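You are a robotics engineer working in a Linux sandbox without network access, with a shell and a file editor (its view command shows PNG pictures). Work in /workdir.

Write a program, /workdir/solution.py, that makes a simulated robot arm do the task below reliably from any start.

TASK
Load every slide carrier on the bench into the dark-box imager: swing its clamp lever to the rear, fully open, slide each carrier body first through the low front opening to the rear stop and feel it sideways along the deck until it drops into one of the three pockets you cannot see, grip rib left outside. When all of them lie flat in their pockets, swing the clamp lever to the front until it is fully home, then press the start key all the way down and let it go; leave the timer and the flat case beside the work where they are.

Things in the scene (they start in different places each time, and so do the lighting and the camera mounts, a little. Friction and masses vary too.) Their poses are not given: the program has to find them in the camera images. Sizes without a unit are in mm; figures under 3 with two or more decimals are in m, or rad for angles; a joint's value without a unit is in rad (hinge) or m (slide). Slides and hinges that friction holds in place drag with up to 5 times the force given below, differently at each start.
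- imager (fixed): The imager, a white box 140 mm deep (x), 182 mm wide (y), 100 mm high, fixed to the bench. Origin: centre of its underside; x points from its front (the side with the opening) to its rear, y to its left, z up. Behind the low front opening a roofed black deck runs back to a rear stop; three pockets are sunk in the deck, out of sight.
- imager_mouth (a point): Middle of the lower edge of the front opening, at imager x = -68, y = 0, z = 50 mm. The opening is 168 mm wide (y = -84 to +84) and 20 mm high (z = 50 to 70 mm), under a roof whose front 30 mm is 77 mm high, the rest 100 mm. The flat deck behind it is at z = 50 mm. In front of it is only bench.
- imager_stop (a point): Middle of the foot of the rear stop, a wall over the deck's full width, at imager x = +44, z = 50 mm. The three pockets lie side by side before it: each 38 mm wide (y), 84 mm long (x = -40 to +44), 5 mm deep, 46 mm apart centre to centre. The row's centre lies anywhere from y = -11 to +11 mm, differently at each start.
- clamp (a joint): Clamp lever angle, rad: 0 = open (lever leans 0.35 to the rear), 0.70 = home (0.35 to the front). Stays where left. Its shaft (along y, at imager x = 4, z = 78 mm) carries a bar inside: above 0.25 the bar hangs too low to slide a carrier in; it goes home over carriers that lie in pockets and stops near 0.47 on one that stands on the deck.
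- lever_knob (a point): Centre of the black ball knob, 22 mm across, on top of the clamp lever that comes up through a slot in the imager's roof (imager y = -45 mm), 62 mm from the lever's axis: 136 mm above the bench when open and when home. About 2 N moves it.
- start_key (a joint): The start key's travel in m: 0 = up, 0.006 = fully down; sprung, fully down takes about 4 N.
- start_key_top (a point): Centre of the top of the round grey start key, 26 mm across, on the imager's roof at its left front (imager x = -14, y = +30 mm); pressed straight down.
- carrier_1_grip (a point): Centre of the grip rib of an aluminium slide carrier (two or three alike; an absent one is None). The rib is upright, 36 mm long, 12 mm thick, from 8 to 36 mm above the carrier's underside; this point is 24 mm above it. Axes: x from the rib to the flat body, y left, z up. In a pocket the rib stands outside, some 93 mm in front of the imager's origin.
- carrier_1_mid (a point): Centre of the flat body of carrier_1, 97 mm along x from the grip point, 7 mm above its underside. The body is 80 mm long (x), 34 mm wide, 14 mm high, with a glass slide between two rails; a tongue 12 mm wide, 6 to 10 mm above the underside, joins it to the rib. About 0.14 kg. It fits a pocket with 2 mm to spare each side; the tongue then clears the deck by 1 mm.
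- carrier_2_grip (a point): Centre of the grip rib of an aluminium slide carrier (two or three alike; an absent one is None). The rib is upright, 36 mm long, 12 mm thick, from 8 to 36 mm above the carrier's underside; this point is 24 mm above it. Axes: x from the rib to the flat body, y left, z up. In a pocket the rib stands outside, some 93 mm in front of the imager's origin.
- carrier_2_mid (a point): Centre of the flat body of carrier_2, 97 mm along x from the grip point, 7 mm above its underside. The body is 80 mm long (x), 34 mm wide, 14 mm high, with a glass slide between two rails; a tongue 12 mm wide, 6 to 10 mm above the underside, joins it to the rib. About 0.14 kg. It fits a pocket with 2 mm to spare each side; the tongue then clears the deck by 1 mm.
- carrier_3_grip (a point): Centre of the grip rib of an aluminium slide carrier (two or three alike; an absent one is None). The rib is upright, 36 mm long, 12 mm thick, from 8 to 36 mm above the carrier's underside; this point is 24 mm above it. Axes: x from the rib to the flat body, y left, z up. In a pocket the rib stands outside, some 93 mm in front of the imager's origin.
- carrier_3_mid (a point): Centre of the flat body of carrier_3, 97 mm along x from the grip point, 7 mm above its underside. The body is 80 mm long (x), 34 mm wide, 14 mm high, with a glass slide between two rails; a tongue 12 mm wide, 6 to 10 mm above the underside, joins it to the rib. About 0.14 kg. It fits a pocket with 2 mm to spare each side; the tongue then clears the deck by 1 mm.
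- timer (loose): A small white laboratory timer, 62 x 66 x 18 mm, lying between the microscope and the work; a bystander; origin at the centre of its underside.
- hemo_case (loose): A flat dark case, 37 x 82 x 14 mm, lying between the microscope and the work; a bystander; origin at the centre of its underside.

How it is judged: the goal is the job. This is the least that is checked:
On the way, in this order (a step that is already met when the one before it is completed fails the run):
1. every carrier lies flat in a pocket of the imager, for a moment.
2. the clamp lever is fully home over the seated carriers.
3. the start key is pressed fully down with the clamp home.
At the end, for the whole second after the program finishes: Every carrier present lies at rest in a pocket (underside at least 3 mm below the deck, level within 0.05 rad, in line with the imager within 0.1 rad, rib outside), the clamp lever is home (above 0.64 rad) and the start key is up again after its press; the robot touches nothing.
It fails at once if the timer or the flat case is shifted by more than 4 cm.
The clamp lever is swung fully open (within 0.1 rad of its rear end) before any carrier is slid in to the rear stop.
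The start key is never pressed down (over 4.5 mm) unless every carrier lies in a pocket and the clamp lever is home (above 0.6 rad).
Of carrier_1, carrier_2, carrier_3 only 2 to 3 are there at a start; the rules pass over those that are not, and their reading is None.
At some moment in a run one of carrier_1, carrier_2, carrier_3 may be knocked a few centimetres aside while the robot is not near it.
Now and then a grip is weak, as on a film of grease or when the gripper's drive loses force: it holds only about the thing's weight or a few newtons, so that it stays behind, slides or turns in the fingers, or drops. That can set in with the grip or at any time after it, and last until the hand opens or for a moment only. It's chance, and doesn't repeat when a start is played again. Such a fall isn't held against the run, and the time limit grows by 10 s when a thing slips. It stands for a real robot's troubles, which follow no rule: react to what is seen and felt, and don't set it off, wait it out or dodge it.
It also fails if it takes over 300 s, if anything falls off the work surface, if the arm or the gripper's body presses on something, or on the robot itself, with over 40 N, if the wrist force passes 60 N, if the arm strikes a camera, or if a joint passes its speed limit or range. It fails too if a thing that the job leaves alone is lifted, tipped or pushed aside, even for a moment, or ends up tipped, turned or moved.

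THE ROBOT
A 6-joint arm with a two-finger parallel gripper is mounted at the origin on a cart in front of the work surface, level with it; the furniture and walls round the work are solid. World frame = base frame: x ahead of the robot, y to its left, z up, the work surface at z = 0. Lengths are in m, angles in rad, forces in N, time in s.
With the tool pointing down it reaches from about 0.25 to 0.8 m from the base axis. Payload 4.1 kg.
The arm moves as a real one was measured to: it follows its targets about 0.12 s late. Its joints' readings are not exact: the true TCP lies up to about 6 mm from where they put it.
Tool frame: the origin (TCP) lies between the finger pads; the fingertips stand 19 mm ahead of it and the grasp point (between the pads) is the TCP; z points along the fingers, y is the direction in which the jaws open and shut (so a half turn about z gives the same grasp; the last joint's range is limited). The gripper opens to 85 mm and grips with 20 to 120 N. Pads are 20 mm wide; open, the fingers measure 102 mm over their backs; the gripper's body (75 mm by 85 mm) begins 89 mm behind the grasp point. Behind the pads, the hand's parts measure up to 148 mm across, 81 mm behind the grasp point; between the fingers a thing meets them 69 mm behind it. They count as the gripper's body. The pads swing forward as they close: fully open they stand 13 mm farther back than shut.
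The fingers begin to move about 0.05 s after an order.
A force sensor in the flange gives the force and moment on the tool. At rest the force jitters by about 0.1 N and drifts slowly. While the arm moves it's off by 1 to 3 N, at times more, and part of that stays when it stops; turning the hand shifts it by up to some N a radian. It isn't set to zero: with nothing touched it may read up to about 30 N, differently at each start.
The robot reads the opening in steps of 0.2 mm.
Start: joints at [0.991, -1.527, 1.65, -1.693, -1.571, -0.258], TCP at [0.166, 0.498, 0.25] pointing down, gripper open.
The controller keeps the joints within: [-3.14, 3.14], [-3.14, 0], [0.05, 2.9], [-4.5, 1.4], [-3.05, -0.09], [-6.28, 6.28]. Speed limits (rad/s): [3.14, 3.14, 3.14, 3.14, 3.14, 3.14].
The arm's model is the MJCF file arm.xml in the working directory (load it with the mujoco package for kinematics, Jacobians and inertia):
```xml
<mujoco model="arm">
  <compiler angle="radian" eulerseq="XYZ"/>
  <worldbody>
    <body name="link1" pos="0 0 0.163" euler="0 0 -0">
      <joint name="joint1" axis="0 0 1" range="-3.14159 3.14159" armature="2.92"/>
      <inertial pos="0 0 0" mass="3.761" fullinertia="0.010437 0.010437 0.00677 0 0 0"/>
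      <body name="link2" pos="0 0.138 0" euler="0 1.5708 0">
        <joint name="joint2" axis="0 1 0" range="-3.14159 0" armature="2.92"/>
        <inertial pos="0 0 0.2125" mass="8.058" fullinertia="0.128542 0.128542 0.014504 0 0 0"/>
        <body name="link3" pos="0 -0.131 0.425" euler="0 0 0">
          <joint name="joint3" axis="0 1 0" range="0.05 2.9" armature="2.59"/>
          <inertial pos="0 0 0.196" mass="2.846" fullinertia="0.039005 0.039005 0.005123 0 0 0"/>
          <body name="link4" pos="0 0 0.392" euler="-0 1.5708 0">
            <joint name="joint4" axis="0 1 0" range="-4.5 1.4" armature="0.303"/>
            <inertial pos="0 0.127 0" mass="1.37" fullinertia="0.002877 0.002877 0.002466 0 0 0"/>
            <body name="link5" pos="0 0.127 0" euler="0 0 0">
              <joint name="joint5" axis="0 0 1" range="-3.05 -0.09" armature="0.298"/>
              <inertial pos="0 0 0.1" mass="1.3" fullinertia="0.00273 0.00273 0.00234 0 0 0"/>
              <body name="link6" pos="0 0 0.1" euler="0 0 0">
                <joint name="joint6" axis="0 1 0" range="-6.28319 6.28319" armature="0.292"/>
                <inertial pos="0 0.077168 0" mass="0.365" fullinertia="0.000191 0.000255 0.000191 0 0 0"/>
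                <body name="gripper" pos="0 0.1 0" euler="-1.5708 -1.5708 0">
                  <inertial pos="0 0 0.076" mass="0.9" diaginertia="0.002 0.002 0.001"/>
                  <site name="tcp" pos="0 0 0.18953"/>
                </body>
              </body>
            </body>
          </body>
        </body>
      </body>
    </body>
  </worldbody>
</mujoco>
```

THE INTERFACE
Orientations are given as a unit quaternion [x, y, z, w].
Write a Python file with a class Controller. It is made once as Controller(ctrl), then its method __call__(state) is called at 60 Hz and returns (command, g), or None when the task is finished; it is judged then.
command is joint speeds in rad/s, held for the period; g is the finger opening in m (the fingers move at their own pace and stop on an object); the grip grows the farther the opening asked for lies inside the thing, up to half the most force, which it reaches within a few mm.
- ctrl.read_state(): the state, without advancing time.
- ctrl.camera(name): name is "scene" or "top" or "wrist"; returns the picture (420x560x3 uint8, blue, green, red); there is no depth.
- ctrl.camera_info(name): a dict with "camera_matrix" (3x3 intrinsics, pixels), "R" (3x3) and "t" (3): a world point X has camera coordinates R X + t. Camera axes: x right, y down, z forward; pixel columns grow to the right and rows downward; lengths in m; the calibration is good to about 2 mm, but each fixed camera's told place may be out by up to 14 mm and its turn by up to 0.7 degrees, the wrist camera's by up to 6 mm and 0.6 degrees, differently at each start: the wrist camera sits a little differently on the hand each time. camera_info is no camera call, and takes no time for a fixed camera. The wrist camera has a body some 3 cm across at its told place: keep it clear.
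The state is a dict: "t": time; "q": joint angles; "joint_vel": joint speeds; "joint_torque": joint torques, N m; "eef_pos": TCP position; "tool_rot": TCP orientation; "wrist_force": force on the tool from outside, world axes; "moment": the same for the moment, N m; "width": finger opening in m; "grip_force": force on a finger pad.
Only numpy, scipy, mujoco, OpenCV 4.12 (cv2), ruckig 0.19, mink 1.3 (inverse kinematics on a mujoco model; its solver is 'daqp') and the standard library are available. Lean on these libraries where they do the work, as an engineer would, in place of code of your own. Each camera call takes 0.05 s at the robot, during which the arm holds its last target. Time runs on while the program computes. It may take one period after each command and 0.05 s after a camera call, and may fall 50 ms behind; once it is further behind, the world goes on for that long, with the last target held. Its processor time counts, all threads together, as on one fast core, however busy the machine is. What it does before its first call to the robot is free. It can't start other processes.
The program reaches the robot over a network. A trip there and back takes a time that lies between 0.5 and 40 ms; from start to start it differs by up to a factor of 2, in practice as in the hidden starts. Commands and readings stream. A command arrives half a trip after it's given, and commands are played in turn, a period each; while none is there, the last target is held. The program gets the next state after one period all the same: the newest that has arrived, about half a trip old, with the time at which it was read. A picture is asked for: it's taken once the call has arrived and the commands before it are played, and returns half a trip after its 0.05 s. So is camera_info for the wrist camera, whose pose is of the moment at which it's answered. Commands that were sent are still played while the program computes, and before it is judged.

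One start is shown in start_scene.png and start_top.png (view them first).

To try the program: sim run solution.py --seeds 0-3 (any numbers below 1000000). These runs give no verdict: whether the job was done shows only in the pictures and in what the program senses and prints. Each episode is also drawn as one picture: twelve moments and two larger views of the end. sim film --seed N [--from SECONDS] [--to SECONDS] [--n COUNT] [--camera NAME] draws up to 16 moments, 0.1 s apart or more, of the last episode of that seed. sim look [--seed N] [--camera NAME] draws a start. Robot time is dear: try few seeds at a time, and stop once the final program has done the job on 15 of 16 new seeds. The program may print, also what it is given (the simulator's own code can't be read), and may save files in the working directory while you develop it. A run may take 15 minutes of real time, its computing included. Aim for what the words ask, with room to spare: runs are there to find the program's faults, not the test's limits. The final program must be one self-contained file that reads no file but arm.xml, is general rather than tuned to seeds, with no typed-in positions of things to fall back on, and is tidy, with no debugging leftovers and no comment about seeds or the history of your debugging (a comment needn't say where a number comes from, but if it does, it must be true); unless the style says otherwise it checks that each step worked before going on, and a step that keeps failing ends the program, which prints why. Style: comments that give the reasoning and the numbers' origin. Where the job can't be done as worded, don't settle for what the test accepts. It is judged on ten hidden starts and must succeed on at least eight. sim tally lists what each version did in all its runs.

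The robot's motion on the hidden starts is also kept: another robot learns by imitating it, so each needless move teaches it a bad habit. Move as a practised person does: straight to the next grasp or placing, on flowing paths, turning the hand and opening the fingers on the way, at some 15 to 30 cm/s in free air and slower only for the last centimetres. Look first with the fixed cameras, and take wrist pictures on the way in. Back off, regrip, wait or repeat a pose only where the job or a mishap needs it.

View /workdir/start_scene.png

View /workdir/start_top.png

```bash
cd /workdir; ls -la; cat arm.xml | head -5; sim --help; nproc; python -V
```

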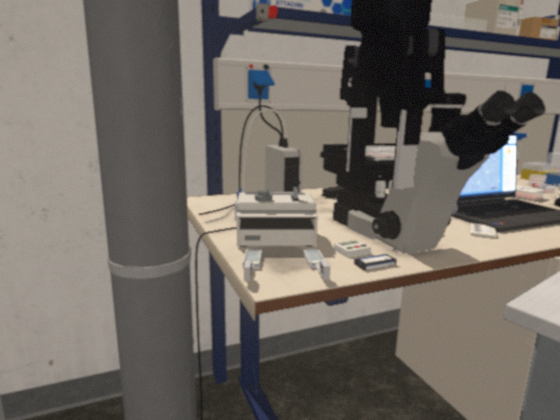

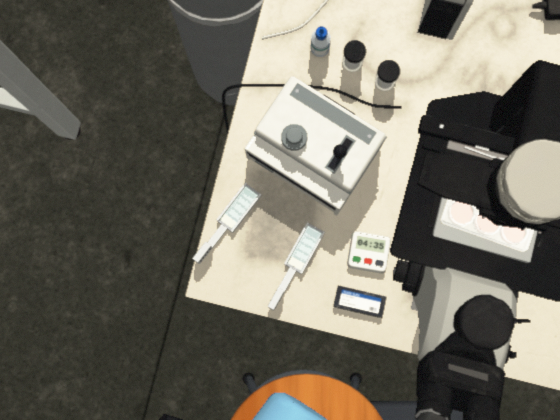

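```text
total 720
drwxr-xr-x  3 agent agent   4096 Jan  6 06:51 .
drwxr-xr-x 23 root  root    4096 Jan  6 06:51 ..
-rw-r--r--  1 agent agent   1909 Jan  1  1970 arm.xml
drwxr-xr-x  2 agent agent   4096 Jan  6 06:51 pics
-rw-r--r--  1 agent agent 356456 Jan  1  1970 start_scene.png
-rw-r--r--  1 agent agent 358131 Jan  1  1970 start_top.png
<mujoco model="arm">
  <compiler angle="radian" eulerseq="XYZ"/>
  <worldbody>
    <body name="link1" pos="0 0 0.163" euler="0 0 -0">
      <joint name="joint1" axis="0 0 1" range="-3.14159 3.14159" armature="2.92"/>
usage: sim [-h] {run,look,film,tally} ...

positional arguments:
  {run,look,film,tally}

options:
  -h, --help            show this help message and exit
4
Python 3.13.15
```

```bash
cd /workdir; for c in run look film tally; do sim $c --help; done; ls pics; sim look --seed 1; sim look --seed 1 --camera wrist; ls pics
```

```text
usage: sim run [-h] [--seeds SEEDS] [--film] program

positional arguments:
  program

options:
  -h, --help     show this help message and exit
  --seeds SEEDS
  --film
usage: sim look [-h] [--seed SEED] [--camera CAMERA]

options:
  -h, --help       show this help message and exit
  --seed SEED
  --camera CAMERA
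usage: sim film [-h] [--seed SEED] [--from START] [--to STOP] [--n N]
                [--camera CAMERA]

options:
  -h, --help       show this help message and exit
  --seed SEED
  --from START
  --to STOP
  --n N
  --camera CAMERA
usage: sim tally [-h] [program]

positional arguments:
  program

options:
  -h, --help  show this help message and exit
picture: /workdir/pics/look_1.png
picture: /workdir/pics/look_2.png
look_1.png
look_2.png
```

View /workdir/pics/look_1.png

View /workdir/pics/look_2.png

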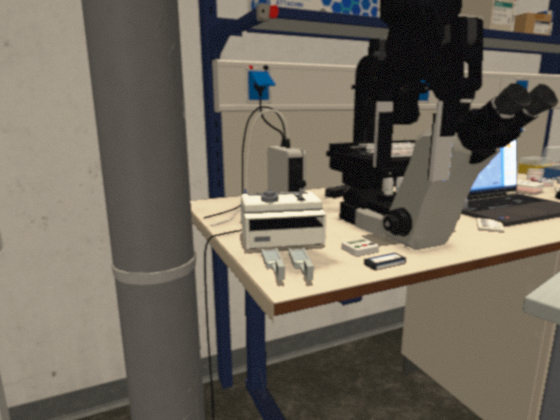

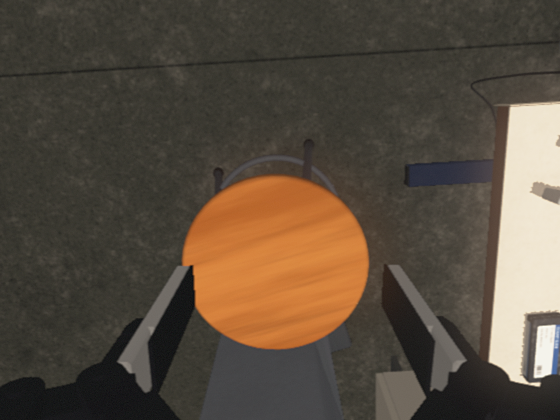

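```bash
cd /workdir; mkdir -p dev data; cat > dev/cap.py <<'E'
import numpy as np, pickle, time, os, glob
class Controller:
    def __init__(s, ctrl):
        s.c=ctrl
    def __call__(s, st):
        d={'st':st}
        for n in ('scene','top','wrist'):
            d[n]=(s.c.camera(n), s.c.camera_info(n))
        k=len(glob.glob('/workdir/data/cap_*.pkl'))
        name='/workdir/data/cap_%d.pkl'%int(abs(d['top'][1]['t'][0]*1e7))
        pickle.dump(d,open(name,'wb'))
        print(name); 
        np.set_printoptions(precision=4,suppress=True)
        for n in ('scene','top','wrist'):
            i=d[n][1]; R=np.array(i['R']); print(n, np.array(i['camera_matrix']).ravel(), -R.T@np.array(i['t']), R.ravel())
        print(st)
        return None
E
sim run dev/cap.py --seeds 0-11 2>&1 | cut -c1-700 | head -70; ls data
```

```text
seed 0: ran (1.52 s)
  peaks (forces smoothed over 0.04 s; joint_speed as a share of its limit): {'wrist_N': 0.02, 'joint_speed': 0.0}
  printed:
    /workdir/data/cap_3409250.pkl
    scene [400.3849   0.     287.068    0.     400.3849 209.5967   0.       0.
       1.    ] [-0.0857  0.8352  0.311 ] [-0.6681 -0.7435 -0.0282 -0.1701  0.1895 -0.967   0.7244 -0.6413 -0.253 ]
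    top [845.8647   0.     284.2053   0.     845.8647 207.2908   0.       0.
       1.    ] [0.3775 0.3417 1.4098] [-0.0031 -1.      0.0014 -0.9907  0.0028 -0.1357  0.1357 -0.0018 -0.9907]
    wrist [416.6766   0.     283.1098   0.     416.6766 211.492    0.       0.
       1.    ] [0.1873 0.5753 0.4195] [ 0.9488 -0.3159 -0.0006 -0.3045 -0.9151  0.2644 -0.084  -0.2507 -0.9644]
    {'t': 0.0, 'q': array([ 0.9909, -1.5271,  1.6496, -1.6932, -1.5708, -0.2581]), 'joint_vel': array([ 0.0004, -0.    , -0.0002, -0.0014,  0.    , -0.0005]), 'joint_torque': array([  0.0088, -25.0444, -22.9574,  -2.5259,  -0.01  ,   0.0043]), 'eef_pos': array([0.166 , 0.498 , 0.2501]), 'tool_rot': array([ 0.8112,  0.5847, -0.0001,  0.    ]), 'wrist_force': array([  7.18  ,  13.4548, -22.5148]), 'moment': array([ 0.3401, -0.4236, -0.1433]), 'grip_force': 0.0, 'width': 0.0854}
seed 1: ran (1.54 s)
  peaks (forces smoothed over 0.04 s; joint_speed as a share of its limit): {'wrist_N': 0.02, 'joint_speed': 0.0}
  printed:
    /workdir/data/cap_3420510.pkl
    scene [400.3849   0.     287.068    0.     400.3849 209.5967   0.       0.
       1.    ] [-0.066  0.856  0.306] [-0.636  -0.7716 -0.0086 -0.1917  0.1687 -0.9668  0.7475 -0.6133 -0.2552]
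    top [845.8647   0.     284.2053   0.     845.8647 207.2908   0.       0.
       1.    ] [0.3674 0.334  1.3989] [-0.0189 -0.9998 -0.0008 -0.9935  0.0189 -0.1121  0.112  -0.0013 -0.9937]
    wrist [416.6766   0.     283.1098   0.     416.6766 211.492    0.       0.
       1.    ] [0.1873 0.5753 0.4195] [ 0.9488 -0.3159 -0.0006 -0.3045 -0.9151  0.2644 -0.084  -0.2507 -0.9644]
    {'t': 0.0, 'q': array([ 0.9909, -1.5271,  1.6496, -1.6932, -1.5708, -0.2581]), 'joint_vel': array([-0.0002,  0.0004, -0.0001, -0.0011,  0.0017,  0.0003]), 'joint_torque': array([  0.0111, -25.0583, -22.9522,  -2.5243,   0.0017,   0.0099]), 'eef_pos': array([0.166 , 0.498 , 0.2502]), 'tool_rot': array([ 0.8113,  0.5847, -0.    ,  0.    ]), 'wrist_force': array([  1.9083, -13.0729,  -5.8124]), 'moment': array([-0.1334,  0.0544, -0.146 ]), 'grip_force': 0.0, 'width': 0.0854}
seed 2: ran (1.51 s)
  peaks (forces smoothed over 0.04 s; joint_speed as a share of its limit): {'wrist_N': 0.02, 'joint_speed': 0.0}
  printed:
    /workdir/data/cap_3463294.pkl
    scene [400.3849   0.     287.068    0.     400.3849 209.5967   0.       0.
       1.    ] [-0.0929  0.8414  0.3116] [-0.6487 -0.7611 -0.0028 -0.1994  0.1735 -0.9644  0.7345 -0.625  -0.2643]
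    top [845.8647   0.     284.2053   0.     845.8647 207.2908   0.       0.
       1.    ] [0.3607 0.3227 1.4367] [-0.0305 -0.9995 -0.0089 -0.9903  0.0314 -0.1357  0.1359  0.0047 -0.9907]
    wrist [416.6766   0.     283.1098   0.     416.6766 211.492    0.       0.
       1.    ] [0.1873 0.5753 0.4195] [ 0.9488 -0.3159 -0.0006 -0.3045 -0.9151  0.2644 -0.084  -0.2507 -0.9644]
    {'t': 0.0, 'q': array([ 0.9909, -1.5271,  1.6496, -1.6932, -1.5708, -0.2581]), 'joint_vel': array([-0.0003, -0.0001,  0.0012, -0.0007,  0.0013, -0.0011]), 'joint_torque': array([  0.0089, -25.0676, -22.9578,  -2.5261,  -0.0091,  -0.0076]), 'eef_pos': array([0.166 , 0.498 , 0.2501]), 'tool_rot': array([ 0.8113,  0.5847, -0.0001,  0.    ]), 'wrist_force': array([ -0.5399,  -4.7793, -19.3871]), 'moment': array([ 0.1587,  0.2685, -0.0687]), 'grip_force': 0.0, 'width': 0.0854}
seed 3: ran (1.52 s)
  peaks (forces smoothed over 0.04 s; joint_speed as a share of its limit): {'wrist_N': 0.02, 'joint_speed': 0.0}
  printed:
    /workdir/data/cap_3268334.pkl
    scene [400.3849   0.     287.068    0.     400.3849 209.5967   0.       0.
       1.    ] [-0.0807  0.8549  0.3165] [-0.6333 -0.7735  0.024  -0.2047  0.1375 -0.9691  0.7464 -0.6186 -0.2454]
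    top [845.8647   0.     284.2053   0.     845.8647 207.2908   0.       0.
       1.    ] [0.375  0.3228 1.43  ] [-0.0121 -0.9999  0.0003 -0.9928  0.012  -0.1192  0.1192 -0.0018 -0.9929]
    wrist [416.6766   0.     283.1098   0.     416.6766 211.492    0.       0.
       1.    ] [0.1873 0.5753 0.4195] [ 0.9488 -0.3159 -0.0006 -0.3045 -0.9151  0.2644 -0.084  -0.2507 -0.9644]
    {'t': 0.0, 'q': array([ 0.9909, -1.5271,  1.6496, -1.6932, -1.5708, -0.2581]), 'joint_vel': array([-0.0005,  0.0007,  0.0008, -0.0006,  0.0006, -0.0009]), 'joint_torque': array([  0.    , -25.0833, -22.9602,  -2.5143,  -0.0041,  -0.0015]), 'eef_pos': array([0.166 , 0.498 , 0.2502]), 'tool_rot': array([ 0.8113,  0.5847, -0.    ,  0.    ]), 'wrist_force': array([6.4256, 0.1495, 0.9426]), 'moment': array([-0.0017, -0.0845, -0.0371]), 'grip_force': 0.0, 'width': 0.0854}
seed 4: ran (1.55 s)
  peaks (forces smoothed over 0.04 s; joint_speed as a share of its limit): {'wrist_N': 0.02, 'joint_speed': 0.0}
  printed:
    /workdir/data/cap_3404586.pkl
    scene [400.3849   0.     287.068    0.     400.3849 209.5967   0.       0.
       1.    ] [-0.0751  0.8633  0.3348] [-0.6508 -0.7592  0.0101 -0.2172  0.1734 -0.9606  0.7275 -0.6273 -0.2778]
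    top [845.8647   0.     284.2053   0.     845.8647 207.2908   0.       0.
       1.    ] [0.3712 0.3311 1.392 ] [-0.038  -0.9993  0.0032 -0.9897  0.0372 -0.138   0.1377 -0.0084 -0.9904]
    wrist [416.6766   0.     283.1098   0.     416.6766 211.492    0.       0.
       1.    ] [0.1873 0.5753 0.4195] [ 0.9488 -0.3159 -0.0006 -0.3045 -0.9151  0.2644 -0.084  -0.2507 -0.9644]
    {'t': 0.0, 'q': array([ 0.9909, -1.5271,  1.6496, -1.6932, -1.5708, -0.2581]), 'joint_vel': array([-0.0001,  0.0005,  0.0004, -0.0014,  0.0004, -0.0003]), 'joint_torque': array([  0.007 , -25.0758, -22.9602,  -2.5219,  -0.0185,  -0.0057]), 'eef_pos': array([0.166 , 0.498 , 0.2502]), 'tool_rot': array([ 0.8113,  0.5847, -0.0001,  0.    ]), 'wrist_force': array([-16.1906,  -1.5137,  -4.8057]), 'moment': array([ 0.0092,  0.5057, -0.1693]), 'grip_force': 0.0, 'width': 0.0854}
seed 5: ran (1.52 s)
  peaks (forces smoothed over 0.04 s; joint_speed as a share of its limit): {'wrist_N': 0.02, 'joint_speed': 0.0}
  printed:
    /workdir/data/cap_3366615.pkl
    scene [400.3849   0.     287.068    0.     400.3849 209.5967   0.       0.
       1.    ] [-0.0749  0.868   0.3089] [-0.6349 -0.7726 -0.008  -0.162   0.1433 -0.9763  0.7554 -0.6185 -0.2162]
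    top [845.8647   0.     284.2053   0.     845.8647 207.2908   0.       0.
       1.    ] [0.3481 0.3298 1.4244] [-0.0251 -0.9997  0.0013 -0.9891  0.0247 -0.1452  0.1451 -0.0049 -0.9894]
    wrist [416.6766   0.     283.1098   0.     416.6766 211.492    0.       0.
       1.    ] [0.1873 0.5753 0.4195] [ 0.9488 -0.3159 -0.0006 -0.3045 -0.9151  0.2644 -0.084  -0.2507 -0.9644]
    {'t': 0.0, 'q': array([ 0.9909, -1.5271,  1.6496, -1.6932, -1.5708, -0.2581]), 'joint_vel': array([ 0.0002,  0.0012,  0.0003, -0.0018,  0.001 , -0.0005]), 'joint_torque': array([  0.0081, -25.0952, -22.9708,  -2.5171,  -0.0213,   0.005 ]), 'eef_pos': array([0.166 , 0.498 , 0.2502]), 'tool_rot': array([ 0.8112,  0.5847, -0.    ,  0.    ]), 'wrist_force': array([  2.9353, -15.7733,  -3.1361]), 'moment': array([-0.948 , -0.3074,  0.6444]), 'grip_force': 0.0, 'width': 0.0854}
seed 6: ran (1.53 s)
  peaks (forces smoothed over 0.04 s; joint_speed as a share of its limit): {'wrist_N': 0.02, 'joint_speed': 0.0}
  printed:
    /workdir/data/cap_2999409.pkl
cap_2999409.pkl
cap_3074765.pkl
cap_3228916.pkl
cap_3253891.pkl
cap_3268334.pkl
cap_3271446.pkl
cap_3366615.pkl
cap_3404586.pkl
cap_3409250.pkl
cap_3420510.pkl
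cap_3429686.pkl
cap_3463294.pkl
```

```bash
cd /workdir; i=0; for f in $(ls -tr data/cap_*); do echo $f; done; cat > dev/m1.py <<'E'
import pickle,glob,cv2,numpy as np,os
fs=sorted(glob.glob('data/cap_*.pkl'),key=os.path.getmtime)
T=[];S=[]
for k,f in enumerate(fs):
    d=pickle.load(open(f,'rb'))
    t=cv2.resize(d['top'][0][30:370,140:440],None,fx=1.6,fy=1.6,interpolation=cv2.INTER_CUBIC); cv2.putText(t,f[9:-4],(5,20),0,0.6,(0,255,0),1);T.append(t)
    S.append(cv2.resize(d['scene'][0][160:320,190:430],None,fx=2,fy=2,interpolation=cv2.INTER_CUBIC))
g=lambda L:np.vstack([np.hstack(L[i:i+4]) for i in range(0,12,4)])
cv2.imwrite('pics/a.png',g(T));cv2.imwrite('pics/b.png',g(S))
E
python dev/m1.py
```

View /workdir/pics/a.png

View /workdir/pics/b.png

```text
data/cap_3420510.pkl
data/cap_3268334.pkl
data/cap_3409250.pkl
data/cap_3463294.pkl
data/cap_3366615.pkl
data/cap_2999409.pkl
data/cap_3404586.pkl
data/cap_3074765.pkl
data/cap_3271446.pkl
data/cap_3429686.pkl
data/cap_3253891.pkl
data/cap_3228916.pkl
```

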